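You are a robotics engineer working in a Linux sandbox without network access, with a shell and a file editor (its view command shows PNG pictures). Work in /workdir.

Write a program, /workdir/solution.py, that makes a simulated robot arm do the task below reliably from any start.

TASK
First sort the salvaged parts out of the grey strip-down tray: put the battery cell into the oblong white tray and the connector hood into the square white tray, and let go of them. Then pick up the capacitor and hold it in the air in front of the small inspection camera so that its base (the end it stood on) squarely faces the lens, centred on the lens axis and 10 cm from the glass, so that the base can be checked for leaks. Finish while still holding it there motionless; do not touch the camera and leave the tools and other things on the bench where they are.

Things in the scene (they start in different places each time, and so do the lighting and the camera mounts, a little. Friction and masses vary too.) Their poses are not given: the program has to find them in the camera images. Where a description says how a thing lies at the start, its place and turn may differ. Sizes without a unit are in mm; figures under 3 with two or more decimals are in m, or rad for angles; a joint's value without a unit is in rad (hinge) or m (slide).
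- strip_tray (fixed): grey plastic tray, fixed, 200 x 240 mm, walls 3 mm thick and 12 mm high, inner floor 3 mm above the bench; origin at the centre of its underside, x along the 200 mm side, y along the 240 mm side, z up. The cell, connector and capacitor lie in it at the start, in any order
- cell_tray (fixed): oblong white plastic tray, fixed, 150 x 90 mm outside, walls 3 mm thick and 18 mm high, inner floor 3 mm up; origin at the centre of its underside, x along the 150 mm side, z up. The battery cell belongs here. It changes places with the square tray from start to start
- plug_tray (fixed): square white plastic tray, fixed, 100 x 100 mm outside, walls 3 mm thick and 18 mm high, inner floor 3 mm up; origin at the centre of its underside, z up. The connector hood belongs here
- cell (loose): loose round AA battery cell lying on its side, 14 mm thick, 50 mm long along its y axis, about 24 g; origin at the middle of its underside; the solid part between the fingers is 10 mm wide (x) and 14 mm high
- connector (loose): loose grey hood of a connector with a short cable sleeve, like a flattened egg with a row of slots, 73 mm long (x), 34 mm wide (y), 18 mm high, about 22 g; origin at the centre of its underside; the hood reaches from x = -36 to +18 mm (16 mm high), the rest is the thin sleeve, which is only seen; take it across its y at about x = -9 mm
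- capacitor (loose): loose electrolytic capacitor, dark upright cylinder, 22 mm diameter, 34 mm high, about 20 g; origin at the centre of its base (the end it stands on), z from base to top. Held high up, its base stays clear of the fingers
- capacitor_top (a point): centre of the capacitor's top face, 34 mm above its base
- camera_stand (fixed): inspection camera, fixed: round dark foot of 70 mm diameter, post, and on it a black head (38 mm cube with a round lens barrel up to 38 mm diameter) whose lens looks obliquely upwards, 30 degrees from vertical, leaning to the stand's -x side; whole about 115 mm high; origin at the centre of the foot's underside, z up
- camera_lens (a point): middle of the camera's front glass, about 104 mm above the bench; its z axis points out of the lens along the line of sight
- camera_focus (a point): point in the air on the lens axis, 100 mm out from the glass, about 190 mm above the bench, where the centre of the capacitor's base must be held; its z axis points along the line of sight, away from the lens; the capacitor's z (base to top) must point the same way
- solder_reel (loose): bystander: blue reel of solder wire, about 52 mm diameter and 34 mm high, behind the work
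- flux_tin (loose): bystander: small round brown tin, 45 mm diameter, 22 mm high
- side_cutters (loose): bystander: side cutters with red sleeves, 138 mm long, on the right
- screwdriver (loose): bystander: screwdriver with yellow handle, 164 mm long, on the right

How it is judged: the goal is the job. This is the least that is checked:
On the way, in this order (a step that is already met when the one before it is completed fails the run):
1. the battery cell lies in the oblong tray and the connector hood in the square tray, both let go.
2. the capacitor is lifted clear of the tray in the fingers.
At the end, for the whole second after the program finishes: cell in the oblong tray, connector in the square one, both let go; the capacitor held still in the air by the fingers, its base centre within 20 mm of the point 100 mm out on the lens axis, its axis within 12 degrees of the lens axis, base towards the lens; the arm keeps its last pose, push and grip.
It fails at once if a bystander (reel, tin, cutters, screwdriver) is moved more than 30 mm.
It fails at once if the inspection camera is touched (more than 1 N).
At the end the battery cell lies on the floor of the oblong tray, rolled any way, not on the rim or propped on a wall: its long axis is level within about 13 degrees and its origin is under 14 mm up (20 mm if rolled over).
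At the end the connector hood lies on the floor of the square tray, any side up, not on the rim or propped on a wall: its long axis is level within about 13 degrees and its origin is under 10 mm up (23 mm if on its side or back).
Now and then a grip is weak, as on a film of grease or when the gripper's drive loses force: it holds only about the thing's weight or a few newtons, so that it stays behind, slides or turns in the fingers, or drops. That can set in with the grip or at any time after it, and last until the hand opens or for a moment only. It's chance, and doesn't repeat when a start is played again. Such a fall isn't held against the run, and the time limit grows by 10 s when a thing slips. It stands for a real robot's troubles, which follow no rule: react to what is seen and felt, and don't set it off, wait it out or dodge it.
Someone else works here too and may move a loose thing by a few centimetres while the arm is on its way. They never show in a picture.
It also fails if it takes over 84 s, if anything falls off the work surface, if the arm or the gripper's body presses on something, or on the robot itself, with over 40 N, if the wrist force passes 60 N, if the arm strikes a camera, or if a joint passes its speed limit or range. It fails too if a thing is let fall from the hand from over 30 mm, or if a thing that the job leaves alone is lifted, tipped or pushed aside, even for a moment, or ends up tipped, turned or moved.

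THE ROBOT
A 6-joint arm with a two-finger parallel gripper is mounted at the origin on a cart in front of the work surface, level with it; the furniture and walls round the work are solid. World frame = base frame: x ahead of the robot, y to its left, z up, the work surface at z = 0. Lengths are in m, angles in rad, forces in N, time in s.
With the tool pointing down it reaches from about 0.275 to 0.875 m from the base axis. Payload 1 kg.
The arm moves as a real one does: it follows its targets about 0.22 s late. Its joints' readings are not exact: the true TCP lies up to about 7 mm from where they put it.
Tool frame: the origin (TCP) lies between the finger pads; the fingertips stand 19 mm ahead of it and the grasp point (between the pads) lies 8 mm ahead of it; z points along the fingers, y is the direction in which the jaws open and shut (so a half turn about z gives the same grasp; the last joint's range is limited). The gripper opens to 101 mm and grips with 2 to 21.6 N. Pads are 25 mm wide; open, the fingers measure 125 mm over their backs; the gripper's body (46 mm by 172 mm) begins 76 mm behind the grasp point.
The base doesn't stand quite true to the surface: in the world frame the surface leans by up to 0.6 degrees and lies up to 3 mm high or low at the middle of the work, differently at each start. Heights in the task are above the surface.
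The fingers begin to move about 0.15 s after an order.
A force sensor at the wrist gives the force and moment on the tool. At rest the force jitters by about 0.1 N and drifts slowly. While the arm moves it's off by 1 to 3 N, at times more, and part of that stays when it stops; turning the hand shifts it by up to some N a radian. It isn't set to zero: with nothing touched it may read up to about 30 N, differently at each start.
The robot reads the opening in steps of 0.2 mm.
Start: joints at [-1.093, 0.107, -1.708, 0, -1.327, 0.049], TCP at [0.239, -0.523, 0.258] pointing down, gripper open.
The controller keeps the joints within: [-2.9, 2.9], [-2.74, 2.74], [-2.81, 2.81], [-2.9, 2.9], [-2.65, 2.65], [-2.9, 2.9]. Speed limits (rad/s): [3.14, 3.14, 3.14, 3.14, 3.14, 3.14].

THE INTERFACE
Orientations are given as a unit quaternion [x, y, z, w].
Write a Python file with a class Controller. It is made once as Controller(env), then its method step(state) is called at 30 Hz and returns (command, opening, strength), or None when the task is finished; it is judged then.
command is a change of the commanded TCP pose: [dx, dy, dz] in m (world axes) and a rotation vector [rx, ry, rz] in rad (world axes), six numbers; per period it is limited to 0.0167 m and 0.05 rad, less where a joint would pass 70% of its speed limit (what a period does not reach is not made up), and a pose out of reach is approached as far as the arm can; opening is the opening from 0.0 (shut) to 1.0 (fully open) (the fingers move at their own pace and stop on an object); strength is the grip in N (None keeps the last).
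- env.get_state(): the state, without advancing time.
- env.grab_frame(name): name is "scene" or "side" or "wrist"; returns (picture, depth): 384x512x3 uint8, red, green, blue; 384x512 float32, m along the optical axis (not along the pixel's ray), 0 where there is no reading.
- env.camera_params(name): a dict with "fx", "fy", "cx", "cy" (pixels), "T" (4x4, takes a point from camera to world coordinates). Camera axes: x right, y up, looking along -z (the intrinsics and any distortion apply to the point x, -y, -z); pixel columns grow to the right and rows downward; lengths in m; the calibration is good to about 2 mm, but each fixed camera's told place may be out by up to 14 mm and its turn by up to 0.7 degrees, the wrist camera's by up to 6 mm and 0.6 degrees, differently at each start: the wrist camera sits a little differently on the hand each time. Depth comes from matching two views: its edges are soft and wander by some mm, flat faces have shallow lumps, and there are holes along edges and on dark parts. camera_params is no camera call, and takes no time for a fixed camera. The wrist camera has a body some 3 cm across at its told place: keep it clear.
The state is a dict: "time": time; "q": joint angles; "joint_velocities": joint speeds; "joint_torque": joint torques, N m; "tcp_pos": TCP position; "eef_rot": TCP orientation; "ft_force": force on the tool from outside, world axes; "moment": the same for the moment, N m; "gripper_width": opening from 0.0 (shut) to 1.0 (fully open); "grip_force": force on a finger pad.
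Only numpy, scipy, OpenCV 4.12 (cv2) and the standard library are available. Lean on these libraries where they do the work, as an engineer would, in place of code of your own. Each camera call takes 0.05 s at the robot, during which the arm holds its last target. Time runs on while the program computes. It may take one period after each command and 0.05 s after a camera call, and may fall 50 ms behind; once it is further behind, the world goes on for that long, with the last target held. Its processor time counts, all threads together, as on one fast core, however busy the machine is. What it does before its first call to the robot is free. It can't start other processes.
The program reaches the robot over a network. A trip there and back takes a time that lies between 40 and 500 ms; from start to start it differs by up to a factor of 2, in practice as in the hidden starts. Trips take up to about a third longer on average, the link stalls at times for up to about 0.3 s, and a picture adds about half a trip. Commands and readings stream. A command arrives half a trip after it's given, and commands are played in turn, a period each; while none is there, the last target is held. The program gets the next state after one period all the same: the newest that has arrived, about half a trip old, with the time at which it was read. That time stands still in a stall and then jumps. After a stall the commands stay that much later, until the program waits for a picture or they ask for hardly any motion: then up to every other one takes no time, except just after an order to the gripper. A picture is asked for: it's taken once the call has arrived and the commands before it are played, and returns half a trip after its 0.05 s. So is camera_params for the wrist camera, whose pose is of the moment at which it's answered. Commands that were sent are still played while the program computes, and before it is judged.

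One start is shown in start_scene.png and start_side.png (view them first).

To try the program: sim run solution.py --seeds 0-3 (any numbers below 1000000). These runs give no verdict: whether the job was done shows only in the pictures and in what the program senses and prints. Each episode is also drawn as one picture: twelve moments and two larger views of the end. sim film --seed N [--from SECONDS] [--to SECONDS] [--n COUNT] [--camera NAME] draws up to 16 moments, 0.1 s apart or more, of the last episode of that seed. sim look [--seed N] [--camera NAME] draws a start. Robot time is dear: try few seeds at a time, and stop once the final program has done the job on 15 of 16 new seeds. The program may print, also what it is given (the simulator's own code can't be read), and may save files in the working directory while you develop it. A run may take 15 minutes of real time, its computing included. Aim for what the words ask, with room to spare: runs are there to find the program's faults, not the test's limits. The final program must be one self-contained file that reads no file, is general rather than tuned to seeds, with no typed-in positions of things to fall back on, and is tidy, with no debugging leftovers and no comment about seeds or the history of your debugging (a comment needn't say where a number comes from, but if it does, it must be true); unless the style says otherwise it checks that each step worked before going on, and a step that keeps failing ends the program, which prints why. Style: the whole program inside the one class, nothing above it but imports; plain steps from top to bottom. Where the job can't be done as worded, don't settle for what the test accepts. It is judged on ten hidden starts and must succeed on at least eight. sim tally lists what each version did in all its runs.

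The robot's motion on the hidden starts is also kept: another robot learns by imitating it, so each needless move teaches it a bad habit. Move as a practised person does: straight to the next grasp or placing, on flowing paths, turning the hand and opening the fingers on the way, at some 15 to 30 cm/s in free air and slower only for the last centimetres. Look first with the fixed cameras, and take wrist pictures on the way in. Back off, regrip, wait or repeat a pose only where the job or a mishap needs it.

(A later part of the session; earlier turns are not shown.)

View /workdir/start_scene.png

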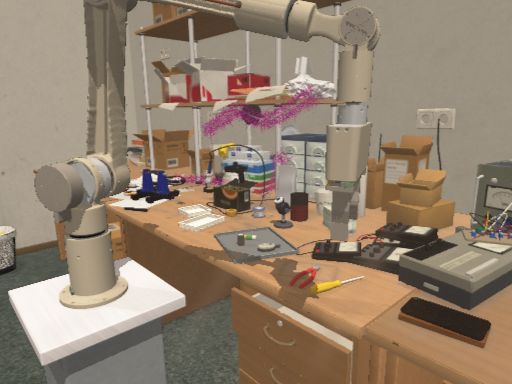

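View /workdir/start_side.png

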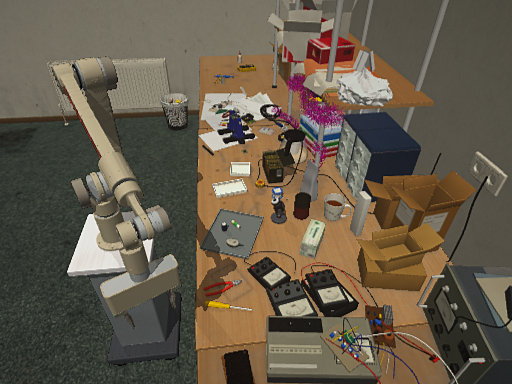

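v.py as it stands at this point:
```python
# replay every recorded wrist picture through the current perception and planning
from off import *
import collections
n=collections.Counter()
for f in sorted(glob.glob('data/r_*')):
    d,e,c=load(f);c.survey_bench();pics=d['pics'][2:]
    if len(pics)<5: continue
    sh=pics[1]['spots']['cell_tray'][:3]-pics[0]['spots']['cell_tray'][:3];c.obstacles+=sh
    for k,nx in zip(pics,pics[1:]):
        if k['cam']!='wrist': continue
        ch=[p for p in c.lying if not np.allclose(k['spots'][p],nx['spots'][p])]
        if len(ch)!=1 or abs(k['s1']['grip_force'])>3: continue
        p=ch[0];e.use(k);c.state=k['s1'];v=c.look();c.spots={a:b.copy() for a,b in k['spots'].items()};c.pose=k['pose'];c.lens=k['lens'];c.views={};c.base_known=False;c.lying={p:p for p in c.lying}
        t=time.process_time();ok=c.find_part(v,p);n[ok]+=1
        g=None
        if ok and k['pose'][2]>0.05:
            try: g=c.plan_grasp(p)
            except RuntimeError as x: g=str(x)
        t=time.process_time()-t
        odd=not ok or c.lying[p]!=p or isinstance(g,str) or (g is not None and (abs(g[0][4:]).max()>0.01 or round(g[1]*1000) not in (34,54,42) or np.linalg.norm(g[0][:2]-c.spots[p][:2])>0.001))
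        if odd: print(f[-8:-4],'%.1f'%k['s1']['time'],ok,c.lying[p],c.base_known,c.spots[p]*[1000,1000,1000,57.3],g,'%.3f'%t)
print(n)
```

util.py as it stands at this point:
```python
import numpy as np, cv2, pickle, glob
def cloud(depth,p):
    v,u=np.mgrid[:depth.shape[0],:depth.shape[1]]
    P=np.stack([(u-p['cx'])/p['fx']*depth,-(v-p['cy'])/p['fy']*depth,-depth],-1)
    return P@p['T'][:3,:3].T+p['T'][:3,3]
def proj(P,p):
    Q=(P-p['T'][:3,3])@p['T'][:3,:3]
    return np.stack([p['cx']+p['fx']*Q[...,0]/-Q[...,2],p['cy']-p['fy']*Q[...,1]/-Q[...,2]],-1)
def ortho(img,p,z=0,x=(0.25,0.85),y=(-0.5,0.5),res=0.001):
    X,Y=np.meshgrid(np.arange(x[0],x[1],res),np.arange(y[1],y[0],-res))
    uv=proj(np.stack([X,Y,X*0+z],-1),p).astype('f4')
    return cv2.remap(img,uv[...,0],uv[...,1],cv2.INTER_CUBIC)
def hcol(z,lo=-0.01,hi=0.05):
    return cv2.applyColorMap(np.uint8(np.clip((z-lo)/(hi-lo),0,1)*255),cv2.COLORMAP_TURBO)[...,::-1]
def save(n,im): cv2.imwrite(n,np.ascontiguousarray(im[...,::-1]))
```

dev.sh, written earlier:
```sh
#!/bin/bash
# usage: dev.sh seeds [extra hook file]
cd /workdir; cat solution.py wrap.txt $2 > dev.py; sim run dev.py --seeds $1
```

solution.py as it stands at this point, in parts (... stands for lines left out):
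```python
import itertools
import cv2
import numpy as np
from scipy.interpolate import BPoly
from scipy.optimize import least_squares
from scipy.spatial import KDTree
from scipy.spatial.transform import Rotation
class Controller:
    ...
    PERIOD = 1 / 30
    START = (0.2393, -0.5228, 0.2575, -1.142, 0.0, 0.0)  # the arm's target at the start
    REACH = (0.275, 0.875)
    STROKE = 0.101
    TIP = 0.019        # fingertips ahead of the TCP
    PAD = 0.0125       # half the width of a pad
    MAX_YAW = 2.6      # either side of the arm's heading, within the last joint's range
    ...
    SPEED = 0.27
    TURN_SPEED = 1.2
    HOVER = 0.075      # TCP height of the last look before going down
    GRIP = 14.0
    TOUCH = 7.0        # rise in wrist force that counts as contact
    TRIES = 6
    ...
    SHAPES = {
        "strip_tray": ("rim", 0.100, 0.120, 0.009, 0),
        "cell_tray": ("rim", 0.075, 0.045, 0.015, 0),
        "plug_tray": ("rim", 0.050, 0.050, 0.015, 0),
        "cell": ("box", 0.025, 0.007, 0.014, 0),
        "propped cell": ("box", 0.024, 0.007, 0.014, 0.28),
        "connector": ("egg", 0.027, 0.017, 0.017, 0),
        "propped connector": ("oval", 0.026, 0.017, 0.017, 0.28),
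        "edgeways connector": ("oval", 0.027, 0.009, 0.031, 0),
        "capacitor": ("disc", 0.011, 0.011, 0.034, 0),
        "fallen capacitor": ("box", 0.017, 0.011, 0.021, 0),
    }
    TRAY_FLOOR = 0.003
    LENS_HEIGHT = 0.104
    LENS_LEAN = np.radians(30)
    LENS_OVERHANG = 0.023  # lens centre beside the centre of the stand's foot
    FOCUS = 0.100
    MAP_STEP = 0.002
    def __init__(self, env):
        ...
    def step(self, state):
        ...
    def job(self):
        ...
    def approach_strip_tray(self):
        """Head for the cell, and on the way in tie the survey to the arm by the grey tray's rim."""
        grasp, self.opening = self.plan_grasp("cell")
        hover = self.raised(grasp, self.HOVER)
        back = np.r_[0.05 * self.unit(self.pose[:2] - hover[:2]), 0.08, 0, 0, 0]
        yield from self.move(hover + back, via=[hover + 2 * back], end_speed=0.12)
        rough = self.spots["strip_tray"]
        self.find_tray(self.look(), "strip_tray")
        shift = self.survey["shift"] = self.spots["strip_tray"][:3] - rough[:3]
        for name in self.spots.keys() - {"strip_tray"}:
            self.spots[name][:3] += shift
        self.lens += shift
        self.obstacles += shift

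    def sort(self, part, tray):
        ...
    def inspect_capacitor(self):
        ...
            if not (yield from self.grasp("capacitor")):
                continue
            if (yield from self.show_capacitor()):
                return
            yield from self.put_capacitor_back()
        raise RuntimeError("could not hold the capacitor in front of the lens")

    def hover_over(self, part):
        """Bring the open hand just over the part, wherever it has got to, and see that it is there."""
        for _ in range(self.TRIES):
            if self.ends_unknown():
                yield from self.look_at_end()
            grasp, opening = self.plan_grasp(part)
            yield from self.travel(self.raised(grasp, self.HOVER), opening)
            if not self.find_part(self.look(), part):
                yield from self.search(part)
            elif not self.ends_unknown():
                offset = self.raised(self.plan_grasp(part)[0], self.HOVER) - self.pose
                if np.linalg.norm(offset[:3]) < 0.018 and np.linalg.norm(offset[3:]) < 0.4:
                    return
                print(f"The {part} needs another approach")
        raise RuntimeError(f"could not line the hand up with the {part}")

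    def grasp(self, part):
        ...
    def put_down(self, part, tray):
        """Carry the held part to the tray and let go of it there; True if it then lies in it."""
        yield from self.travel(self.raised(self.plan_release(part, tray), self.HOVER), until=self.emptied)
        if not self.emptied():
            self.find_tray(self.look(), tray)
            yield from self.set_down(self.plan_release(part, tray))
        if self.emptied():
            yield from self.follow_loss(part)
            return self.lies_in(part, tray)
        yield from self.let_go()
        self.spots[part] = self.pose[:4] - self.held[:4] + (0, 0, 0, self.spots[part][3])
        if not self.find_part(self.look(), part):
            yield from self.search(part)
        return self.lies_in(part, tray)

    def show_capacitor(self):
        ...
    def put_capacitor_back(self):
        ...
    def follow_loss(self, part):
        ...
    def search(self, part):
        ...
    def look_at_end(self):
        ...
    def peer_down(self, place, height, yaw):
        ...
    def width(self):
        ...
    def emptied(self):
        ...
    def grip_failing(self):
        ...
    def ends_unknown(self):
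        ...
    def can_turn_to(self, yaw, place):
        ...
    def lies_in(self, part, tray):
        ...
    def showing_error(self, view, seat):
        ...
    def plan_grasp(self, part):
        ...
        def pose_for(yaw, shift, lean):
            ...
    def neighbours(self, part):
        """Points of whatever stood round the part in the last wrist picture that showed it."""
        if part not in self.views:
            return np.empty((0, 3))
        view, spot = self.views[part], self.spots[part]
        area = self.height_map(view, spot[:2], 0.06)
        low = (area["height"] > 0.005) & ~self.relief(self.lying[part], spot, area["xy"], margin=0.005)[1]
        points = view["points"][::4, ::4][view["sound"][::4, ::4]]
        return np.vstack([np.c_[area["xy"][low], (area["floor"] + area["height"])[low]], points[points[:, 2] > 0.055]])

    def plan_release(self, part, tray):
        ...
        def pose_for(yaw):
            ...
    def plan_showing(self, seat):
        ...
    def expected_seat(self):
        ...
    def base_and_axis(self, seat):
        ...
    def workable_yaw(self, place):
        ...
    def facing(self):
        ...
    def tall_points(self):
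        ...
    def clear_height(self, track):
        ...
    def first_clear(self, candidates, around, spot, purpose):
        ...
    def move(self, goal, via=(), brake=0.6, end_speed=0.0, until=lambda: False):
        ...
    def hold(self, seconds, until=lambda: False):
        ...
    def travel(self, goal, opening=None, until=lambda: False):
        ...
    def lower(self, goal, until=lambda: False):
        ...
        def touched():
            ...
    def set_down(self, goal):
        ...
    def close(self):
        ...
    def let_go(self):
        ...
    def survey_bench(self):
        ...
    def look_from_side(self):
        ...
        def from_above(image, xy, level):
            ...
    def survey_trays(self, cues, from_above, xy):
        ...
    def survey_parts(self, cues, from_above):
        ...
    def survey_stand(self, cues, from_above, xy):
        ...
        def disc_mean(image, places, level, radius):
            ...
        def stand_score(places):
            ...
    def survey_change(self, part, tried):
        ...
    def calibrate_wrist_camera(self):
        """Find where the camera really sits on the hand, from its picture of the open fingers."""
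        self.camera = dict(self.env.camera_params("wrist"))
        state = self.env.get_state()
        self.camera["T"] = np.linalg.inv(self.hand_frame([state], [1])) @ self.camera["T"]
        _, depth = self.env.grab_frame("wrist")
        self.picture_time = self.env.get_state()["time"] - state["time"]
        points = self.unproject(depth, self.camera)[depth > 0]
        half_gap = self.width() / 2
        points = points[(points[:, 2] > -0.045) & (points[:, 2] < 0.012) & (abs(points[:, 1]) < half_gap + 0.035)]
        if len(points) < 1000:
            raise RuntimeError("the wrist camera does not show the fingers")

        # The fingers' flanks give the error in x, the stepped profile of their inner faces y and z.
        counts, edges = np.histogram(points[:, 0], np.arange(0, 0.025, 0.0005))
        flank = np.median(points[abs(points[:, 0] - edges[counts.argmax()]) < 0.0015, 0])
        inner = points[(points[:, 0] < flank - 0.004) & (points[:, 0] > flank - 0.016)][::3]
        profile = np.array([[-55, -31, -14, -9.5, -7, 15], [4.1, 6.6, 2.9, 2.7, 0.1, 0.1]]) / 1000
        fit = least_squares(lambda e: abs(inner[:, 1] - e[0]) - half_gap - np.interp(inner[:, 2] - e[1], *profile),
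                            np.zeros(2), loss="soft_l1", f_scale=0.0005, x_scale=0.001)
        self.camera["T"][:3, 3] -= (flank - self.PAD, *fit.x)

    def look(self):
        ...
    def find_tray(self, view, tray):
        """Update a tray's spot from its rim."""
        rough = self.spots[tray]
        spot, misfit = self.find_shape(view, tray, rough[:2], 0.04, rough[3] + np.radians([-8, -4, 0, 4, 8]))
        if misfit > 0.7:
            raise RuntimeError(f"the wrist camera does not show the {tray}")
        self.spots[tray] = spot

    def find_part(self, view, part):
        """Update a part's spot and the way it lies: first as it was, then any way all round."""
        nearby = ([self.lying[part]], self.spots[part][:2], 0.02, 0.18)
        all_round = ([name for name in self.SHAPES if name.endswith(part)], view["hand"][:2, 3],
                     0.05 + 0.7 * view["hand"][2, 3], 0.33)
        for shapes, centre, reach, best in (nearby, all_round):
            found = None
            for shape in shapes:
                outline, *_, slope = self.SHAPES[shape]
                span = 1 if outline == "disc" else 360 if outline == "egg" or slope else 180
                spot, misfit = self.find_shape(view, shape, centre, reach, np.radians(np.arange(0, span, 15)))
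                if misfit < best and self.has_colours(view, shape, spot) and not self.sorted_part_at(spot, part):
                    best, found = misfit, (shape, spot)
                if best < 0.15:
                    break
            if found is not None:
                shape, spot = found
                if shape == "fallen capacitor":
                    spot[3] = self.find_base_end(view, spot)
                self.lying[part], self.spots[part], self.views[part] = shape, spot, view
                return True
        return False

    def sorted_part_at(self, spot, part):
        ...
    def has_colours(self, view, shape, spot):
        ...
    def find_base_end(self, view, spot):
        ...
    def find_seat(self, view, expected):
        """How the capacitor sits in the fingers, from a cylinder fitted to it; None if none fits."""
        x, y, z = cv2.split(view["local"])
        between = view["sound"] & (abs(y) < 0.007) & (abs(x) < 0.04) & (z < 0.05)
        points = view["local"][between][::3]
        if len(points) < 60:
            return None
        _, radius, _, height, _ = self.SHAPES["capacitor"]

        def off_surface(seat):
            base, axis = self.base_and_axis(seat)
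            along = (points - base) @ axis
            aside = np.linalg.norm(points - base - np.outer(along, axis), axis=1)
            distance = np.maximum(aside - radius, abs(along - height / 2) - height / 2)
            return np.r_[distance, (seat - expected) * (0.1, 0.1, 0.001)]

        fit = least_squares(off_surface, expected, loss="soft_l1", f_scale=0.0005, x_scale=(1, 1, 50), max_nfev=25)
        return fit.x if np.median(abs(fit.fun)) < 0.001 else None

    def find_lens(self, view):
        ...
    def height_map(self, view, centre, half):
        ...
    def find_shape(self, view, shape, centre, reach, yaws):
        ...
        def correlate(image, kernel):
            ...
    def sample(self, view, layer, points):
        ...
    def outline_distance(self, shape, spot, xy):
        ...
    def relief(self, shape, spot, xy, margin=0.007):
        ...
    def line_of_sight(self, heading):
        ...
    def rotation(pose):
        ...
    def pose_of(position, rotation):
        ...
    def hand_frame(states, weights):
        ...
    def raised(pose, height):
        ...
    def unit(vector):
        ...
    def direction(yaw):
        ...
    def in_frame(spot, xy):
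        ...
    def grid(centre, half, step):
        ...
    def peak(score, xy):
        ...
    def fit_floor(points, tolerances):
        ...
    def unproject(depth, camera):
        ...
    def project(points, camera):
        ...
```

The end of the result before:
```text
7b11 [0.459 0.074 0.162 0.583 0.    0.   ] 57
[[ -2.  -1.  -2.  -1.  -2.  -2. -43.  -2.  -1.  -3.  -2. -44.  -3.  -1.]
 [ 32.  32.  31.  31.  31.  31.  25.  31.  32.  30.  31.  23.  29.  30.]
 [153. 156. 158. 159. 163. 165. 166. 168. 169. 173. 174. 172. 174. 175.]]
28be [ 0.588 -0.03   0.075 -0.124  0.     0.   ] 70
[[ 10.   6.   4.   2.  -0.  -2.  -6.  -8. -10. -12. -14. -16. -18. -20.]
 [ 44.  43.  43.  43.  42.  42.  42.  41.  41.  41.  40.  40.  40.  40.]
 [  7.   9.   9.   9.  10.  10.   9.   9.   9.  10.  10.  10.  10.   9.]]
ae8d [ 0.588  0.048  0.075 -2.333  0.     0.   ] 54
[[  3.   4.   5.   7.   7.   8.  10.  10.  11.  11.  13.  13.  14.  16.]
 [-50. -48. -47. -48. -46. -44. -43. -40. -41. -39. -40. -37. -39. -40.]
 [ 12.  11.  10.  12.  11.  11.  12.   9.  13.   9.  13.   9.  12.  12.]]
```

```bash
cd /workdir; python3 - <<'E'
s=open('solution.py').read()
a='''        points = view["points"][::4, ::4][view["sound"][::4, ::4]]
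        return np.vstack([np.c_[area["xy"][low], (area["floor"] + area["height"])[low]], points[points[:, 2] > 0.055]])
'''
assert a in s
s=s.replace(a,'''        x, y, z = cv2.split(view["local"])
        behind_fingers = (x < self.PAD + 0.005) & (abs(y) < 0.09) & (z < 0.06)
        tall = view["sound"] & ~behind_fingers & (view["points"][..., 2] > 0.055)
        return np.vstack([np.c_[area["xy"][low], (area["floor"] + area["height"])[low]], view["points"][tall][::16]])
''')
open('solution.py','w').write(s)
E
python3 v.py | cut -c1-150
cat > hook_cap.txt <<'E'

    def job(self):
        self.calibrate_wrist_camera(); self.survey_bench()
        yield from self.approach_strip_tray()
        yield from self.inspect_capacitor()
    def hook(self,r):
        t=self.state['time']
        if not hasattr(self,'zz'): self.zz=np.random.default_rng().uniform(0.034,0.09)
        if not hasattr(self,'until') and self.held is not None and self.state['tcp_pos'][2]>self.zz and self.opening==0:
            self.until=t+0.2; self.say('TEST DROP')
        return (r[0],0.3,r[2]) if t<getattr(self,'until',0) else r
E
./dev.sh 6,13,15,17 hook_cap.txt | cut -c1-130 | grep -v "misfit \(0.[4-9]\|1\)"
```

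```text
7b11 23.6 True fallen capacitor False [455.694  45.298   3.504 -63.511] (array([ 0.452,  0.053,  0.028, -1.108, -0.358, -0.178]), np.float64(0.0419999
7b11 25.7 True fallen capacitor True [457.417  47.708   3.284 121.852] (array([0.462, 0.04 , 0.028, 2.127, 0.34 , 0.211]), np.float64(0.04199999999999
7b11 28.9 True fallen capacitor False [458.52   48.656   4.919 121.366] (array([0.463, 0.041, 0.029, 2.118, 0.342, 0.208]), np.float64(0.0419999999999
79e0 26.5 True fallen capacitor False [585.138  69.032   2.121  12.767] (array([ 0.576,  0.067,  0.026,  0.223,  0.088, -0.39 ]), np.float64(0.0419999
79e0 27.7 True fallen capacitor True [585.215  74.671   3.889  12.326] (array([ 0.577,  0.073,  0.028,  0.215,  0.085, -0.391]), np.float64(0.04199999
79e0 28.6 True fallen capacitor False [584.431  74.555   2.766  10.78 ] (array([ 0.576,  0.073,  0.027,  0.188,  0.075, -0.393]), np.float64(0.0419999
ae8d 14.5 True connector False [572.559  59.89    5.021  46.988] (array([ 0.573,  0.06 ,  0.026, -2.322, -0.   , -0.   ]), np.float64(0.04400000000000
28be 12.4 True connector False [582.636 -26.556   1.653 171.675] (array([ 0.583, -0.027,  0.023, -0.146, -0.   ,  0.   ]), np.float64(0.04400000000000
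7e23 31.0 True fallen capacitor False [ 734.982 -118.898    3.19    26.513] (array([ 0.721, -0.121,  0.028,  0.163,  0.065, -0.395]), np.float64(0.051
1581 32.3 True fallen capacitor False [712.547  29.185   4.273 -64.714] (array([ 0.707,  0.036,  0.029, -0.829, -0.295, -0.27 ]), np.float64(0.0510650
1581 33.2 True fallen capacitor False [714.3    29.006   3.252 -61.85 ] (array([ 0.708,  0.035,  0.028, -0.779, -0.281, -0.285]), np.float64(0.0510650
1581 36.5 True fallen capacitor False [717.361  25.522   1.2   -39.22 ] (array([ 0.71 ,  0.031,  0.026, -0.684, -0.253, -0.31 ]), np.float64(0.0419999
1581 37.6 True fallen capacitor False [717.72   23.709   2.982 -45.097] (array([ 0.711,  0.03 ,  0.027, -0.787, -0.283, -0.282]), np.float64(0.0419999
Counter({True: 127})
seed 6: ran (9.82 s, 0.19 s of it while the program computed)
  peaks (forces smoothed over 0.04 s; joint_speed as a share of its limit): {'wrist_N': 1.1, 'joint_speed': 0.26}
  printed:
     4.33 capacitor [441.3  36.9   6.1  -0. ] d [  2.   -0.    0.5 -74.4] misfit 0.04
     5.07 TEST DROP
     5.70 grasp capacitor True w 21.7 F 14.0 [441.3  36.9  35.1 -16.    0.    0. ]
     7.26 lens True [681.5 100.7 103.9] d [ 3.2  1.8 -2.7] yaw -0.0 -> -4.9
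     7.26 seat [-0.1 12.2 -1.6] from [ 0. 12.  0.]
     8.48 lens True [682.5 100.3 105. ] d [ 1.  -0.5  1.1] yaw -4.9 -> -3.7
     8.48 seat [-0.2 12.3 -1.8] from [-0.1 12.2 -1.6]
    The capacitor's base is 2.4 mm and 0.6 degrees off the lens's focus
    /workdir/data/r_1799216418_4871.pkl
seed 13: ran (12.12 s, 0.19 s of it while the program computed)
  peaks (forces smoothed over 0.04 s; joint_speed as a share of its limit): {'wrist_N': 1.29, 'joint_speed': 0.37}
  printed:
     4.26 capacitor [552.3  86.1   4.3  -0. ] d [  0.8   4.5   0.9 -35.4] misfit 0.05
     5.53 grasp capacitor True w 21.7 F 14.0 [552.3  86.1  33.3   5.4   0.    0. ]
     6.12 TEST DROP
     6.39 FORCE 0.0 z 151
    The capacitor is not held well; putting it back
    The capacitor has slipped from the fingers
    Looking for the capacitor
     7.57 capacitor [546.9  26.9   3.5  -0. ] d [ -5.4 -59.1  -0.8  -0. ] misfit 0.35
     7.57 fallen capacitor [529.1  31.1   3.6 105.1] d [0. 0. 0. 0.] misfit 0.29
     7.57 wrong colours fallen capacitor
     7.57 change [758.5 -30.5]
     9.18 capacitor [771.7 -22.7   1.7   0. ] d [ 219.4 -108.8   -2.6    0. ] misfit 0.28
     9.18 fallen capacitor [772.7 -25.    1.6 111.4] d [0. 0. 0. 0.] misfit 0.08
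    10.78 fallen capacitor [772.1 -25.8   0.8 110.3] d [0. 0. 0. 0.] misfit 0.06
    Gave up at 10.6 s: there is no room to grasp the capacitor
    /workdir/data/r_1799216422_efcd.pkl
seed 15: ran (15.19 s, 0.26 s of it while the program computed)
  peaks (forces smoothed over 0.04 s; joint_speed as a share of its limit): {'wrist_N': 1.33, 'joint_speed': 0.42}
  printed:
     4.48 capacitor [501.4 171.2   1.8  -0. ] d [  1.3  -2.9   2.3 -47.9] misfit 0.06
     5.75 grasp capacitor True w 21.7 F 14.0 [501.4 171.2  30.8  17.3   0.    0. ]
     6.35 TEST DROP
     6.58 FORCE 4.1 z 140
    The capacitor is not held well; putting it back
    The capacitor has slipped from the fingers
    Looking for the capacitor
     7.72 capacitor [654.   69.4  -3.   -0. ] d [ 152.7 -101.7   -4.8   -0. ] misfit 0.27
     7.72 fallen capacitor [652.   69.6  -3.1 168.9] d [0. 0. 0. 0.] misfit 0.06
     8.97 fallen capacitor [653.1  65.9  -0.3 170.9] d [0. 0. 0. 0.] misfit 0.07
     9.74 fallen capacitor [653.3  64.8  -1.8  -7.2] d [0. 0. 0. 0.] misfit 0.08
    11.11 grasp capacitor True w 21.7 F 14.0 [644.5  66.   22.6  -7.2  -2.9 -22.7]
    12.42 lens True [678.8 -44.   99.6] d [-0.2 -3.1 -0.9] yaw -11.3 -> -9.2
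    12.42 seat [ 1.4 16.1 66.3] from [ 2.8 16.2 67.1]
    13.86 lens True [680.3 -42.6 102.6] d [1.4 1.4 3. ] yaw -9.2 -> -10.4
    13.86 seat [ 1.2 16.  66.3] from [ 1.4 16.1 66.3]
    The capacitor's base is 4.7 mm and 0.7 degrees off the lens's focus
    /workdir/data/r_1799216427_d455.pkl
seed 17: ran (9.87 s, 0.23 s of it while the program computed)
  peaks (forces smoothed over 0.04 s; joint_speed as a share of its limit): {'wrist_N': 1.14, 'joint_speed': 0.41}
  printed:
     3.29 strip_tray [500.2  32.6   3.6   8.9] d [ 5.2  2.6  0.6 -3.1] misfit 0.33
     4.40 capacitor [525.7 -16.4   3.9   0. ] d [  1.5   1.    0.4 -35.5] misfit 0.07
     5.67 grasp capacitor True w 21.7 F 14.0 [525.7 -16.4  32.9 -18.3   0.    0. ]
     6.13 TEST DROP
     6.40 FORCE 0.0 z 116
    The capacitor is not held well; putting it back
    The capacitor has slipped from the fingers
    Looking for the capacitor
     7.54 capacitor [590.5 -22.2   4.4  -0. ] d [64.8 -5.8  0.4 -0. ] misfit 0.28
     7.54 fallen capacitor [592.1 -24.5   4.2 127. ] d [0. 0. 0. 0.] misfit 0.11
     8.53 fallen capacitor [591.7 -24.    4.5 130.9] d [0. 0. 0. 0.] misfit 0.06
    Gave up at 8.4 s: there is no room to grasp the capacitor
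    /workdir/data/r_1799216418_cc47.pkl
seed 6 drawn, picture: /workdir/pics/film_40_6.png
seed 13 drawn, picture: /workdir/pics/film_40_13.png
seed 15 drawn, picture: /workdir/pics/film_40_15.png
seed 17 drawn, picture: /workdir/pics/film_40_17.png
4 run
```

```bash
cd /workdir; python3 - <<'E'
from util import *
A=[]
for t in ('efcd','cc47'):
  for k in pickle.load(open(glob.glob('data/r_*%s.pkl'%t)[0],'rb'))['pics'][-2:]: A.append(k['f'][0])
save('pics/f.png',np.hstack(A))
E
```

View /workdir/pics/f.png

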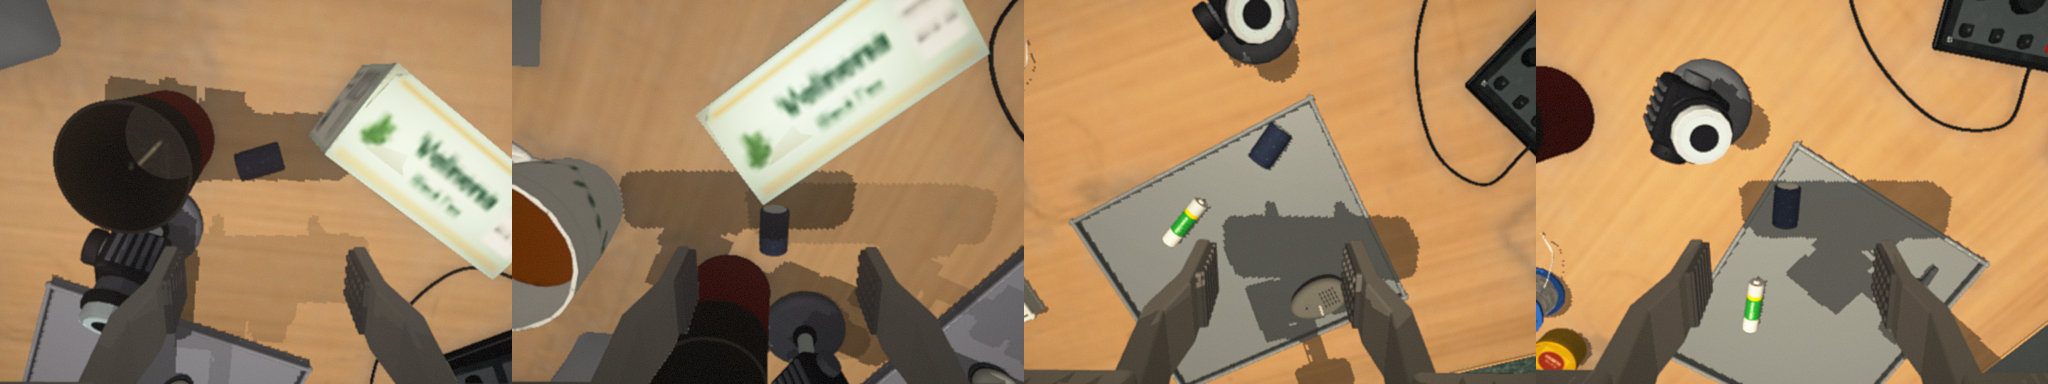

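```bash
cd /workdir; python3 - <<'E'
s=open('solution.py').read()
def sub(a,b):
    global s
    assert s.count(a)==1,a
    s=s.replace(a,b)
sub('        self.find_tray(self.look(), "strip_tray")\n','        yield from self.sight_tray("strip_tray")\n')
sub('            self.find_tray(self.look(), tray)\n','            yield from self.sight_tray(tray)\n')
sub('''    def hover_over(self, part):''','''    def sight_tray(self, tray):
        """See exactly where the tray under the hand is, from higher up if need be."""
        if self.find_tray(self.look(), tray):
            return
        yield from self.travel(np.r_[self.spots[tray][:2], 0.22, self.pose[3:]])
        if not self.find_tray(self.look(), tray):
            raise RuntimeError(f"the wrist camera does not show the {tray}")

    def hover_over(self, part):''')
sub('''        if misfit > 0.7:
            raise RuntimeError(f"the wrist camera does not show the {tray}")
        self.spots[tray] = spot
''','''        if misfit < 0.6:
            self.spots[tray] = spot
        return misfit < 0.6
''')
sub("Update a tray's spot from its rim.","Update a tray's spot from its rim; True if found.")
sub('''        profile = np.array([[-55, -31, -14, -9.5, -7, 15], [4.1, 6.6, 2.9, 2.7, 0.1, 0.1]]) / 1000
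''','''        profile = np.array([[-55, -31, -14, -9.5, -7, 15],  # z along the finger, and how far its face
                            [4.1, 6.6, 2.9, 2.7, 0.1, 0.1]]) / 1000  # stands back from the pad there
''')
sub('''        """Update a part's spot and the way it lies: first as it was, then any way all round."""
''','''        """Update a part's spot and the way it lies; True if found."""
        # Shapes, centre, reach and greatest misfit: first as it last lay, then any way all round.
''')
open('solution.py','w').write(s)
E
awk 'length>120{print FILENAME": "FNR}' solution.py; sed -n 1,520p solution.py
```

```text
import itertools

import cv2
import numpy as np
from scipy.interpolate import BPoly
from scipy.optimize import least_squares
from scipy.spatial import KDTree
from scipy.spatial.transform import Rotation


class Controller:
    """Sorts the cell and the connector into their trays, then shows the capacitor to the lens.

    A pose of the hand is six numbers: the TCP's x, y, z, the yaw of the tool's x axis, and the
    lean away from straight down as a horizontal rotation vector. A spot is a thing's x, y, the
    height of the floor under it, and the yaw of its long axis. Units are m, rad, N and s.
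    The steps that move the arm are generators that yield one pose per period.
    """

    # The robot.
    PERIOD = 1 / 30
    START = (0.2393, -0.5228, 0.2575, -1.142, 0.0, 0.0)  # the arm's target at the start
    REACH = (0.275, 0.875)
    STROKE = 0.101
    TIP = 0.019        # fingertips ahead of the TCP
    PAD = 0.0125       # half the width of a pad
    MAX_YAW = 2.6      # either side of the arm's heading, within the last joint's range

    # The way it is moved.
    SPEED = 0.27
    TURN_SPEED = 1.2
    HOVER = 0.075      # TCP height of the last look before going down
    GRIP = 14.0
    TOUCH = 7.0        # rise in wrist force that counts as contact
    TRIES = 6

    # The things: outline, half length, half width, height over the floor, slope along the length.
    SHAPES = {
        "strip_tray": ("rim", 0.100, 0.120, 0.009, 0),
        "cell_tray": ("rim", 0.075, 0.045, 0.015, 0),
        "plug_tray": ("rim", 0.050, 0.050, 0.015, 0),
        "cell": ("box", 0.025, 0.007, 0.014, 0),
        "propped cell": ("box", 0.024, 0.007, 0.014, 0.28),
        "connector": ("egg", 0.027, 0.017, 0.017, 0),
        "propped connector": ("oval", 0.026, 0.017, 0.017, 0.28),
        "edgeways connector": ("oval", 0.027, 0.009, 0.031, 0),
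        "capacitor": ("disc", 0.011, 0.011, 0.034, 0),
        "fallen capacitor": ("box", 0.017, 0.011, 0.021, 0),
    }
    TRAY_FLOOR = 0.003
    LENS_HEIGHT = 0.104
    LENS_LEAN = np.radians(30)
    LENS_OVERHANG = 0.023  # lens centre beside the centre of the stand's foot
    FOCUS = 0.100
    MAP_STEP = 0.002

    def __init__(self, env):
        self.env = env
        self.state = None
        self.pose = np.array(self.START)  # as commanded so far
        self.opening = self.STROKE
        self.weak_since = None            # time at which the grip force fell away
        self.camera = None                # wrist camera, its "T" into the tool frame
        self.picture_time = None          # shortest wait for a wrist picture
        self.spots = {}
        self.views = {}                   # the last wrist picture that showed each part
        self.lying = {part: part for part in ("cell", "connector", "capacitor")}  # keys of SHAPES
        self.base_known = False           # whether a fallen capacitor's yaw points to its base
        self.held = None                  # hand's pose less the spot that it took a part from
        self.lens = None                  # centre of the glass
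        self.sight = None                 # line of sight
        self.lens_normals = []            # of its face, one from each wrist picture that showed it
        self.obstacles = None             # points of the tall things on the bench
        self.survey = None                # what the side camera showed at the start
        self.steps = self.job()

    def step(self, state):
        self.state = state
        if state["grip_force"] > self.GRIP / 2:
            self.weak_since = None
        elif self.weak_since is None:
            self.weak_since = state["time"]
        try:
            pose = next(self.steps)
        except StopIteration:
            return None
        except RuntimeError as reason:
            print(f"Gave up at {state['time']:.1f} s: {reason}")
            return None
        turn = (self.rotation(pose) * self.rotation(self.pose).inv()).as_rotvec()
        command = np.r_[pose[:3] - self.pose[:3], turn]
        self.pose = pose
        return command, self.opening / self.STROKE, self.GRIP

    # ------------------------------------------------------------------ the job

    def job(self):
        self.calibrate_wrist_camera()
        self.survey_bench()
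        yield from self.approach_strip_tray()
        yield from self.sort("cell", "cell_tray")
        yield from self.sort("connector", "plug_tray")
        yield from self.inspect_capacitor()

    def approach_strip_tray(self):
        """Head for the cell, and on the way in tie the survey to the arm by the grey tray's rim."""
        grasp, self.opening = self.plan_grasp("cell")
        hover = self.raised(grasp, self.HOVER)
        back = np.r_[0.05 * self.unit(self.pose[:2] - hover[:2]), 0.08, 0, 0, 0]
        yield from self.move(hover + back, via=[hover + 2 * back], end_speed=0.12)
        rough = self.spots["strip_tray"]
        yield from self.sight_tray("strip_tray")
        shift = self.survey["shift"] = self.spots["strip_tray"][:3] - rough[:3]
        for name in self.spots.keys() - {"strip_tray"}:
            self.spots[name][:3] += shift
        self.lens += shift
        self.obstacles += shift

    def sort(self, part, tray):
        for _ in range(self.TRIES):
            yield from self.hover_over(part)
            if (yield from self.grasp(part)) and (yield from self.put_down(part, tray)):
                print(f"The {part} lies in the {tray}")
                return
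        raise RuntimeError(f"could not get the {part} into the {tray}")

    def inspect_capacitor(self):
        for _ in range(self.TRIES):
            yield from self.hover_over("capacitor")
            if not (yield from self.grasp("capacitor")):
                continue
            if (yield from self.show_capacitor()):
                return
            yield from self.put_capacitor_back()
        raise RuntimeError("could not hold the capacitor in front of the lens")

    def sight_tray(self, tray):
        """See exactly where the tray under the hand is, from higher up if need be."""
        if self.find_tray(self.look(), tray):
            return
        yield from self.travel(np.r_[self.spots[tray][:2], 0.22, self.pose[3:]])
        if not self.find_tray(self.look(), tray):
            raise RuntimeError(f"the wrist camera does not show the {tray}")

    def hover_over(self, part):
        """Bring the open hand just over the part, wherever it has got to, and see that it is there."""
        for _ in range(self.TRIES):
            if self.ends_unknown():
                yield from self.look_at_end()
            grasp, opening = self.plan_grasp(part)
            yield from self.travel(self.raised(grasp, self.HOVER), opening)
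            if not self.find_part(self.look(), part):
                yield from self.search(part)
            elif not self.ends_unknown():
                offset = self.raised(self.plan_grasp(part)[0], self.HOVER) - self.pose
                if np.linalg.norm(offset[:3]) < 0.018 and np.linalg.norm(offset[3:]) < 0.4:
                    return
                print(f"The {part} needs another approach")
        raise RuntimeError(f"could not line the hand up with the {part}")

    def grasp(self, part):
        """Go down round the part and close on it; True if it is held firmly."""
        grasp, self.opening = self.plan_grasp(part)
        yield from self.lower(grasp)
        if self.pose[2] > grasp[2] + 0.005:
            print(f"The fingers met something on the way down to the {part}")
            return False
        self.held = self.pose - np.r_[self.spots[part][:3], 0, 0, 0]
        _, half_length, half_width, _, _ = self.SHAPES[self.lying[part]]
        for _ in range(2):
            yield from self.close()
            fits = 2 * half_width - 0.007 < self.width() < 2 * (half_length if part == "cell" else half_width) + 0.007
            if fits and self.weak_since is None:
                return True
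            print(f"The grip on the {part} is wrong: {self.width() * 1000:.0f} mm, {self.state['grip_force']:.1f} N")
            yield from self.let_go()
            if not fits:
                break
        return False

    def put_down(self, part, tray):
        """Carry the held part to the tray and let go of it there; True if it then lies in it."""
        yield from self.travel(self.raised(self.plan_release(part, tray), self.HOVER), until=self.emptied)
        if not self.emptied():
            yield from self.sight_tray(tray)
            yield from self.set_down(self.plan_release(part, tray))
        if self.emptied():
            yield from self.follow_loss(part)
            return self.lies_in(part, tray)
        yield from self.let_go()
        self.spots[part] = self.pose[:4] - self.held[:4] + (0, 0, 0, self.spots[part][3])
        if not self.find_part(self.look(), part):
            yield from self.search(part)
        return self.lies_in(part, tray)

    def show_capacitor(self):
        """Carry the held capacitor to the lens's focus; True once it is seen to rest there."""
        seat = first_seat = self.expected_seat()
        goal = self.plan_showing(seat)
        overhead = self.raised(self.pose, goal[2] - 0.03)
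        way_in = goal + np.r_[0.04 * self.unit(overhead[:3] - goal[:3]), 0, 0, 0]
        if self.lying["capacitor"] == "fallen capacitor":
            way_in[4:] = 0  # leaning all the way would put the lens out of the wrist camera's view
        yield from self.move(way_in, via=[overhead, overhead], until=self.grip_failing)

        for approach in range(4):
            if self.grip_failing():
                return False
            view = self.look()
            self.find_lens(view)
            if approach > 0 and not self.lens_normals:
                raise RuntimeError("the wrist camera does not show the lens")
            last_seat, seat = seat, self.find_seat(view, seat)
            if seat is None or np.any(abs(seat - first_seat) > (0.009, 0.013, 0.3)):
                return False
            goal = self.plan_showing(seat)
            if approach > 0:
                # The hand is at rest now, so what is left is measured from where it really is.
                error = goal - self.pose_of(view["hand"][:3, 3], Rotation.from_matrix(view["hand"][:3, :3]))
                offset, angle = self.showing_error(view, seat)
                steady = self.weak_since is None and np.all(abs(seat - last_seat) < (0.0015, 0.0015, 0.05))
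                if steady and offset < 0.006 and angle < np.radians(3.5):
                    print(f"The capacitor's base is {offset * 1000:.1f} mm and {np.degrees(angle):.1f} degrees"
                          " off the lens's focus")
                    return True
                goal = self.pose + error
            yield from self.move(goal, brake=0.2, until=self.grip_failing)
            yield from self.hold(0.35, until=self.grip_failing)
        return False

    # ------------------------------------------------------------------ mishaps

    def put_capacitor_back(self):
        """Set a badly held capacitor down where it came from, so that it can be taken afresh."""
        place = self.held + np.r_[self.spots["capacitor"][:3], 0, 0, 0]
        if not self.emptied():
            print("The capacitor is not held well; putting it back")
            yield from self.travel(self.raised(place, self.HOVER), until=self.emptied)
        if not self.emptied():
            yield from self.set_down(place)
        if self.emptied():
            yield from self.follow_loss("capacitor")
        else:
            yield from self.let_go()

    def follow_loss(self, part):
        """After a slip, look for the part unless it has only stayed behind."""
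        print(f"The {part} has slipped from the fingers")
        self.base_known = False
        x, y, z = self.state["tcp_pos"] - self.spots[part][:3]
        if np.hypot(x, y) > 0.02 or z > 0.1:
            yield from self.search(part)

    def search(self, part):
        """Look for a strayed part below the hand, then wherever the side camera sees something new."""
        print(f"Looking for the {part}")
        place, height, tried = self.state["tcp_pos"][:2], max(0.13, self.state["tcp_pos"][2]), []
        for _ in range(5):
            yield from self.peer_down(place, height, self.workable_yaw(place))
            if self.find_part(self.look(), part):
                return
            tried.append(place)
            new = self.survey_change(part, tried)
            if new is None and height >= 0.27:
                break
            place, height = (tried[0], 0.27) if new is None else (new, 0.15)
        raise RuntimeError(f"cannot find the {part}")

    def look_at_end(self):
        """Look at a fallen capacitor end on, to tell its base from its top."""
        spot = self.spots["capacitor"]
        for yaw in sorted(spot[3] + np.pi * np.arange(-2, 3), key=lambda yaw: abs(yaw - self.pose[3])):
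            if self.can_turn_to(yaw, spot):
                yield from self.peer_down(spot[:2] + 0.03 * self.direction(yaw)[:2], 0.1, yaw)
                if self.find_part(self.look(), "capacitor") and not self.ends_unknown():
                    return
        raise RuntimeError("cannot tell the fallen capacitor's base from its top")

    def peer_down(self, place, height, yaw):
        """Take the hand over a place, clear of tall things, with the fingers out of the picture's way."""
        yield from self.travel(np.r_[place, max(height, self.clear_height([place])), yaw, 0, 0], 0.07)

    # ------------------------------------------------------------------ checks

    def width(self):
        return self.state["gripper_width"] * self.STROKE

    def emptied(self):
        return self.width() < 0.005

    def grip_failing(self):
        return self.emptied() or (self.weak_since is not None and self.state["time"] - self.weak_since > 0.25)

    def ends_unknown(self):
        return self.lying["capacitor"] == "fallen capacitor" and not self.base_known

    def can_turn_to(self, yaw, place):
        return abs(yaw - np.arctan2(place[1], place[0])) < self.MAX_YAW

    def lies_in(self, part, tray):
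        """Whether the part, as last seen, lies level within the tray's walls."""
        spot = self.spots[part]
        _, half_length, _, _, slope = self.SHAPES[self.lying[part]]
        ends = spot[:2] + np.outer([half_length, -half_length], self.direction(spot[3])[:2])
        return slope == 0 and self.outline_distance(tray, self.spots[tray], ends).max() < -0.001

    def showing_error(self, view, seat):
        """How far the held capacitor's base and axis are from the lens's focus and line of sight."""
        base, axis = self.base_and_axis(seat)
        base, axis = view["hand"][:3] @ np.r_[base, 1], view["hand"][:3, :3] @ axis
        return np.linalg.norm(base - self.lens - self.FOCUS * self.sight), np.arccos(min(1, axis @ self.sight))

    # ------------------------------------------------------------------ planning

    def plan_grasp(self, part):
        """The plainest pose and opening for taking the part that keep clear of its surroundings."""
        spot, shape = self.spots[part], self.lying[part]
        _, half_length, half_width, top, _ = self.SHAPES[shape]
        heading = np.arctan2(spot[1], spot[0])
        tip_height, quarters, twists = 0.002, range(-6, 7, 2), (0, -0.35, 0.35)
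        shifts, leans = (0, -0.009, 0.009), (0, -0.35, 0.35)
        own_yaw = spot[3]
        if shape == "capacitor":
            # Held high up; any yaw grips it, and one facing the lens keeps the lens in view later.
            own_yaw = np.clip(self.pose[3], self.facing() - 0.5, self.facing() + 0.5)
            tip_height, quarters, twists, shifts, leans = 0.010, [0], np.linspace(-1.5, 1.5, 13), [0], [0]
        elif shape == "fallen capacitor":
            # Leaning towards its base, so that the hand can later turn the base down to the lens.
            quarters, twists, shifts, leans = (-4, 0, 4), (0, -0.3, 0.3, -0.55, 0.55), (-0.003, -0.008), [0.4]
        elif part == "cell":
            quarters = range(-6, 7)  # end to end, too

        options = []
        for quarter, twist, shift, lean, gap in itertools.product(quarters, twists, shifts, leans, (0.02, 0.01)):
            turn = quarter * np.pi / 2 + twist
            yaw = own_yaw + turn
            if self.can_turn_to(yaw, spot):
                cost = (0.2 * (abs(yaw - self.pose[3]) + abs(yaw - heading)) + 4 * (quarter % 2)
                        + 6 * abs(twist) + 150 * abs(shift) + 5 * abs(lean) - 100 * gap)
                across = half_width * abs(np.cos(turn)) + half_length * abs(np.sin(turn))
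                options.append((cost, yaw, shift, lean, gap + 2 * (half_width if shape == "capacitor" else across)))

        def pose_for(yaw, shift, lean):
            # The tool's axis runs through the part's middle, as far as the fingertips may go down.
            forward = self.direction(yaw)
            down = np.sin(lean) * forward - (0, 0, np.cos(lean))
            middle = spot[:3] + (0, 0, top / 2) + shift * forward
            beyond = (top / 2 - tip_height - self.PAD * abs(np.sin(lean))) / np.cos(lean)
            return np.r_[middle + (beyond - self.TIP) * down, yaw, lean * forward[1], -lean * forward[0]]

        candidates = ((pose_for(*option[1:4]), option[4]) for option in sorted(options))
        return self.first_clear(candidates, self.neighbours(part), spot, f"grasp the {part}")

    def neighbours(self, part):
        """Points of whatever stood round the part in the last wrist picture that showed it."""
        if part not in self.views:
            return np.empty((0, 3))
        view, spot = self.views[part], self.spots[part]
        area = self.height_map(view, spot[:2], 0.06)
        low = (area["height"] > 0.005) & ~self.relief(self.lying[part], spot, area["xy"], margin=0.005)[1]
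        x, y, z = cv2.split(view["local"])
        behind_fingers = (x < self.PAD + 0.005) & (abs(y) < 0.09) & (z < 0.06)
        tall = view["sound"] & ~behind_fingers & (view["points"][..., 2] > 0.055)
        return np.vstack([np.c_[area["xy"][low], (area["floor"] + area["height"])[low]], view["points"][tall][::16]])

    def plan_release(self, part, tray):
        """The pose that sets the held part down in the middle of the tray, turning it least."""
        target = self.spots[tray]
        sleeve = 0.009 * (self.lying[part] == "connector") * self.direction(self.spots[part][3])

        def pose_for(yaw):
            turn = Rotation.from_euler("z", yaw - self.held[3])
            lean = turn.apply([*self.held[4:], 0])[:2]
            return np.r_[target[:3] + turn.apply(self.held[:3] - sleeve) + (0, 0, 0.0005), yaw, lean]

        yaws = self.workable_yaw(target) + np.array([0, 0.3, -0.3, 0.6, -0.6, 1, -1])
        candidates = ((pose_for(yaw), self.width()) for yaw in yaws if self.can_turn_to(yaw, target))
        return self.first_clear(candidates, np.empty((0, 3)), target, f"reach into the {tray}")[0]

    def plan_showing(self, seat):
        """The pose that puts the base of a capacitor seated like this squarely on the lens's focus."""
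        base, axis = self.base_and_axis(seat)
        slack = 0.5 * np.cos(seat[2]) ** 2
        upright = self.rotation([0, 0, 0, np.clip(self.pose[3], self.facing() - slack, self.facing() + slack), 0, 0])
        rotation = Rotation.align_vectors([self.sight], [upright.apply(axis)])[0] * upright
        return self.pose_of(self.lens + self.FOCUS * self.sight - rotation.apply(base), rotation)

    def expected_seat(self):
        """How the capacitor sits in the fingers after the grasp: the x and z of its middle in the
        tool frame, and the angle of its base from the tool's z towards its x."""
        shape = self.lying["capacitor"]
        middle = self.rotation(self.held).inv().apply((0, 0, self.SHAPES[shape][3] / 2) - self.held[:3])
        angle = 0 if shape == "capacitor" else np.pi / 2 - np.linalg.norm(self.held[4:])
        return np.array([middle[0], middle[2], angle])

    def base_and_axis(self, seat):
        """The held capacitor's base centre and its axis from base to top, in the tool frame."""
        axis = -np.array([np.sin(seat[2]), 0, np.cos(seat[2])])
        return np.array([seat[0], 0, seat[1]]) - self.SHAPES["capacitor"][3] / 2 * axis, axis

    def workable_yaw(self, place):
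        """The yaw nearest to the present one that the last joint allows with ease at this place."""
        heading = np.arctan2(place[1], place[0])
        return np.clip(self.pose[3], heading - self.MAX_YAW + 0.4, heading + self.MAX_YAW - 0.4)

    def facing(self):
        """The yaw at which the hand faces the lens."""
        return np.arctan2(-self.sight[1], -self.sight[0])

    def tall_points(self):
        """Points of everything tall enough to meet the hand: as surveyed, and round the lens."""
        barrel = [self.lens + 0.022 * self.direction(angle) + (0, 0, height)
                  for angle in np.arange(16) * np.pi / 8 for height in (0.01, -0.02, -0.05)]
        return np.vstack([barrel, self.obstacles])

    def clear_height(self, track):
        """The TCP height at which fingers, load and body pass over the tall things along a track."""
        tall = self.tall_points()
        distance, _ = KDTree(track).query(tall[:, :2], distance_upper_bound=0.11)
        return np.max(np.r_[0, tall[distance < 0.05, 2] + 0.06, tall[distance < 0.11, 2] - 0.045])

    def first_clear(self, candidates, around, spot, purpose):
        """The first (pose, opening) in which the hand is clear, or else the one that nearly is."""
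        tall = self.tall_points()
        points = np.vstack([tall[np.linalg.norm(tall[:, :2] - spot[:2], axis=1) < 0.2], around])
        best, most = None, -np.inf
        for pose, opening in candidates:
            x, y, z = ((points - pose[:3]) @ self.rotation(pose).as_matrix()).T
            y = abs(y)
            # Fingers, body and wrist camera, each reaching back along the way the hand comes in.
            thickness = 0.009 + 0.25 * np.clip(self.TIP - z, 0, 0.06)
            fingers = np.max([abs(x) - self.PAD, opening / 2 - y, y - opening / 2 - thickness, z - self.TIP], axis=0)
            body = np.max([abs(x) - 0.023, y - 0.086, z + 0.068], axis=0)
            camera = np.max([abs(x - self.camera["T"][0, 3]) - 0.02, y - 0.02, z + 0.107], axis=0)
            clearance = np.min(np.r_[1, fingers - 0.002, body - 0.012, camera - 0.012])
            if clearance > 0:
                return pose, opening
            if clearance > most:
                best, most = (pose, opening), clearance
        if most < -0.005:
            raise RuntimeError(f"there is no room to {purpose}")
        return best

    # ------------------------------------------------------------------ moving

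    def move(self, goal, via=(), brake=0.6, end_speed=0.0, until=lambda: False):
        """Follow the Bezier curve with these control poses to the goal, or until told to stop."""
        curve = BPoly(np.array([self.pose, *via, goal])[:, None], [0, 1])
        knots = np.linspace(0, 1, 120)
        change = np.diff(curve(knots), axis=0)
        turns = np.linalg.norm(change[:, 3:], axis=1)
        lengths = np.maximum(np.linalg.norm(change[:, :3], axis=1), 0.12 * turns) + 1e-9
        done = np.cumsum(lengths) - lengths / 2
        speeds = np.sqrt(np.minimum(0.05 ** 2 + 2 * 0.7 * done, end_speed ** 2 + 2 * brake * (lengths.sum() - done)))
        times = np.r_[0, np.cumsum(np.maximum(lengths / np.minimum(speeds, self.SPEED), turns / self.TURN_SPEED))]
        ticks = np.linspace(0, times[-1], int(np.ceil(times[-1] / self.PERIOD)) + 1)[1:]
        for pose in curve(np.interp(ticks, times, knots)):
            yield pose
            if until():
                return

    def hold(self, seconds, until=lambda: False):
        for _ in range(round(seconds / self.PERIOD)):
            if until():
                return
            yield self.pose

    def travel(self, goal, opening=None, until=lambda: False):
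        """Go to a pose in the air, arching up first from low down, and set the opening on the way."""
        distance = np.linalg.norm(goal[:2] - self.pose[:2])
        top = max(goal[2], self.HOVER + min(0.05, 0.4 * distance))
        via = [self.raised(goal, (goal[2] + max(top, self.pose[2])) / 2)]
        clear = self.clear_height(np.linspace(self.pose[:2], goal[:2], 30))
        if clear > min(goal[2], max(self.pose[2], self.HOVER)) and distance > 0.02:
            top = max(top, self.pose[2], clear + 0.02)
            via = [self.raised(self.pose, top)] * 2 + [self.raised(goal, top)] * 2
        elif self.pose[2] < self.HOVER - 0.005:
            via = [self.raised(self.pose, top)] * 2 + via
        for pose in self.move(goal, via, until=until):
            if opening is not None and (self.state["tcp_pos"][2] > self.HOVER - 0.02 or self.emptied()):
                self.opening = opening
            yield pose
        self.opening = opening or self.opening
        yield from self.hold(0.07, until)

    def lower(self, goal, until=lambda: False):
        """Go down to the pose, gently at the end, and stop short where the hand meets something."""
        free = self.state["ft_force"][2]

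        def touched():
            return self.state["ft_force"][2] - free > self.TOUCH

        via = [self.raised(goal, goal[2] + share * (self.pose[2] - goal[2])) for share in (0.85, 0.6)]
        yield from self.move(goal, via, brake=0.15, until=lambda: touched() or until())
        if touched() or until():
            height = self.state["tcp_pos"][2] + 0.001
            while self.pose[2] < height:
                yield self.raised(self.pose, min(height, self.pose[2] + 0.015))

    def set_down(self, goal):
        """Lower what is held until it stands on the floor, or is lost on the way."""
        for _ in range(3):
            yield from self.lower(goal, until=self.emptied)
            if self.emptied() or self.pose[2] < goal[2] + 0.015:
                return
        raise RuntimeError("something is in the way of setting the part down")

    def close(self):
        """Shut the fingers and wait for them to stop."""
        opened, self.opening = self.width(), 0.0
        readings = []
        for _ in range(45):
            yield self.pose
            readings.append((self.state["time"], self.width()))
            earlier = [width for time, width in readings if time < self.state["time"] - 0.05]
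            if earlier and self.width() < opened - 0.003 and earlier[-1] - self.width() < 0.0005:
                return

    def let_go(self):
        """Open the fingers just enough to free what they hold."""
```

```bash
cd /workdir; python3 - <<'E'
s=open('solution.py').read()
a='(self.state["tcp_pos"][2] > self.HOVER - 0.02 or self.emptied()):'
assert a in s
s=s.replace(a,'self.state["tcp_pos"][2] > self.HOVER - 0.02:')
open('solution.py','w').write(s)
E
sed -n 520,1000p solution.py | grep -n "dbg\|seed" ; sim run solution.py --seeds 2000-2007 | tee f1.txt | cut -c1-140
```

```text
seed 2000: ran (23.92 s, 0.19 s of it while the program computed)
  peaks (forces smoothed over 0.04 s; joint_speed as a share of its limit): {'wrist_N': 1.63, 'joint_speed': 0.47}
  printed:
    The cell lies in the cell_tray
    The connector lies in the plug_tray
    The capacitor's base is 2.2 mm and 0.9 degrees off the lens's focus
seed 2001: ran (27.75 s, 0.19 s of it while the program computed)
  peaks (forces smoothed over 0.04 s; joint_speed as a share of its limit): {'wrist_N': 2.32, 'joint_speed': 0.31}
  printed:
    The cell lies in the cell_tray
    The connector has slipped from the fingers
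    The connector needs another approach
    The connector lies in the plug_tray
    The capacitor's base is 0.6 mm and 1.0 degrees off the lens's focus
seed 2002: ran (23.18 s, 0.19 s of it while the program computed)
  peaks (forces smoothed over 0.04 s; joint_speed as a share of its limit): {'wrist_N': 2.67, 'joint_speed': 0.32}
  printed:
    The cell lies in the cell_tray
    The connector lies in the plug_tray
    The capacitor's base is 3.1 mm and 0.7 degrees off the lens's focus
seed 2003: ran (23.17 s, 0.19 s of it while the program computed)
  peaks (forces smoothed over 0.04 s; joint_speed as a share of its limit): {'wrist_N': 1.37, 'joint_speed': 0.32}
  printed:
    The cell lies in the cell_tray
    The connector lies in the plug_tray
    The capacitor's base is 3.8 mm and 0.9 degrees off the lens's focus
seed 2004: ran (28.53 s, 0.19 s of it while the program computed)
  peaks (forces smoothed over 0.04 s; joint_speed as a share of its limit): {'wrist_N': 1.7, 'joint_speed': 0.28}
  printed:
    The cell lies in the cell_tray
    The connector has slipped from the fingers
    The connector has slipped from the fingers
    The connector lies in the plug_tray
    The capacitor's base is 4.6 mm and 0.2 degrees off the lens's focus
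seed 2005: ran (24.69 s, 0.24 s of it while the program computed)
  peaks (forces smoothed over 0.04 s; joint_speed as a share of its limit): {'wrist_N': 1.27, 'joint_speed': 0.29}
  printed:
    The cell lies in the cell_tray
    The connector lies in the plug_tray
    The capacitor's base is 1.2 mm and 0.9 degrees off the lens's focus
seed 2006: ran (23.89 s, 0.2 s of it while the program computed)
  peaks (forces smoothed over 0.04 s; joint_speed as a share of its limit): {'wrist_N': 1.3, 'joint_speed': 0.44}
  printed:
    The cell lies in the cell_tray
    The connector lies in the plug_tray
    The capacitor's base is 1.4 mm and 0.2 degrees off the lens's focus
seed 2007: ran (24.06 s, 0.19 s of it while the program computed)
  peaks (forces smoothed over 0.04 s; joint_speed as a share of its limit): {'wrist_N': 1.26, 'joint_speed': 0.23}
  printed:
    The cell lies in the cell_tray
    The connector lies in the plug_tray
    The capacitor's base is 3.2 mm and 0.4 degrees off the lens's focus
seed 2000 drawn, picture: /workdir/pics/film_48_2000.png
seed 2001 drawn, picture: /workdir/pics/film_48_2001.png
seed 2002 drawn, picture: /workdir/pics/film_48_2002.png
seed 2003 drawn, picture: /workdir/pics/film_48_2003.png
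seed 2004 drawn, picture: /workdir/pics/film_48_2004.png
seed 2005 drawn, picture: /workdir/pics/film_48_2005.png
seed 2006 drawn, picture: /workdir/pics/film_48_2006.png
seed 2007 drawn, picture: /workdir/pics/film_48_2007.png
8 run
```

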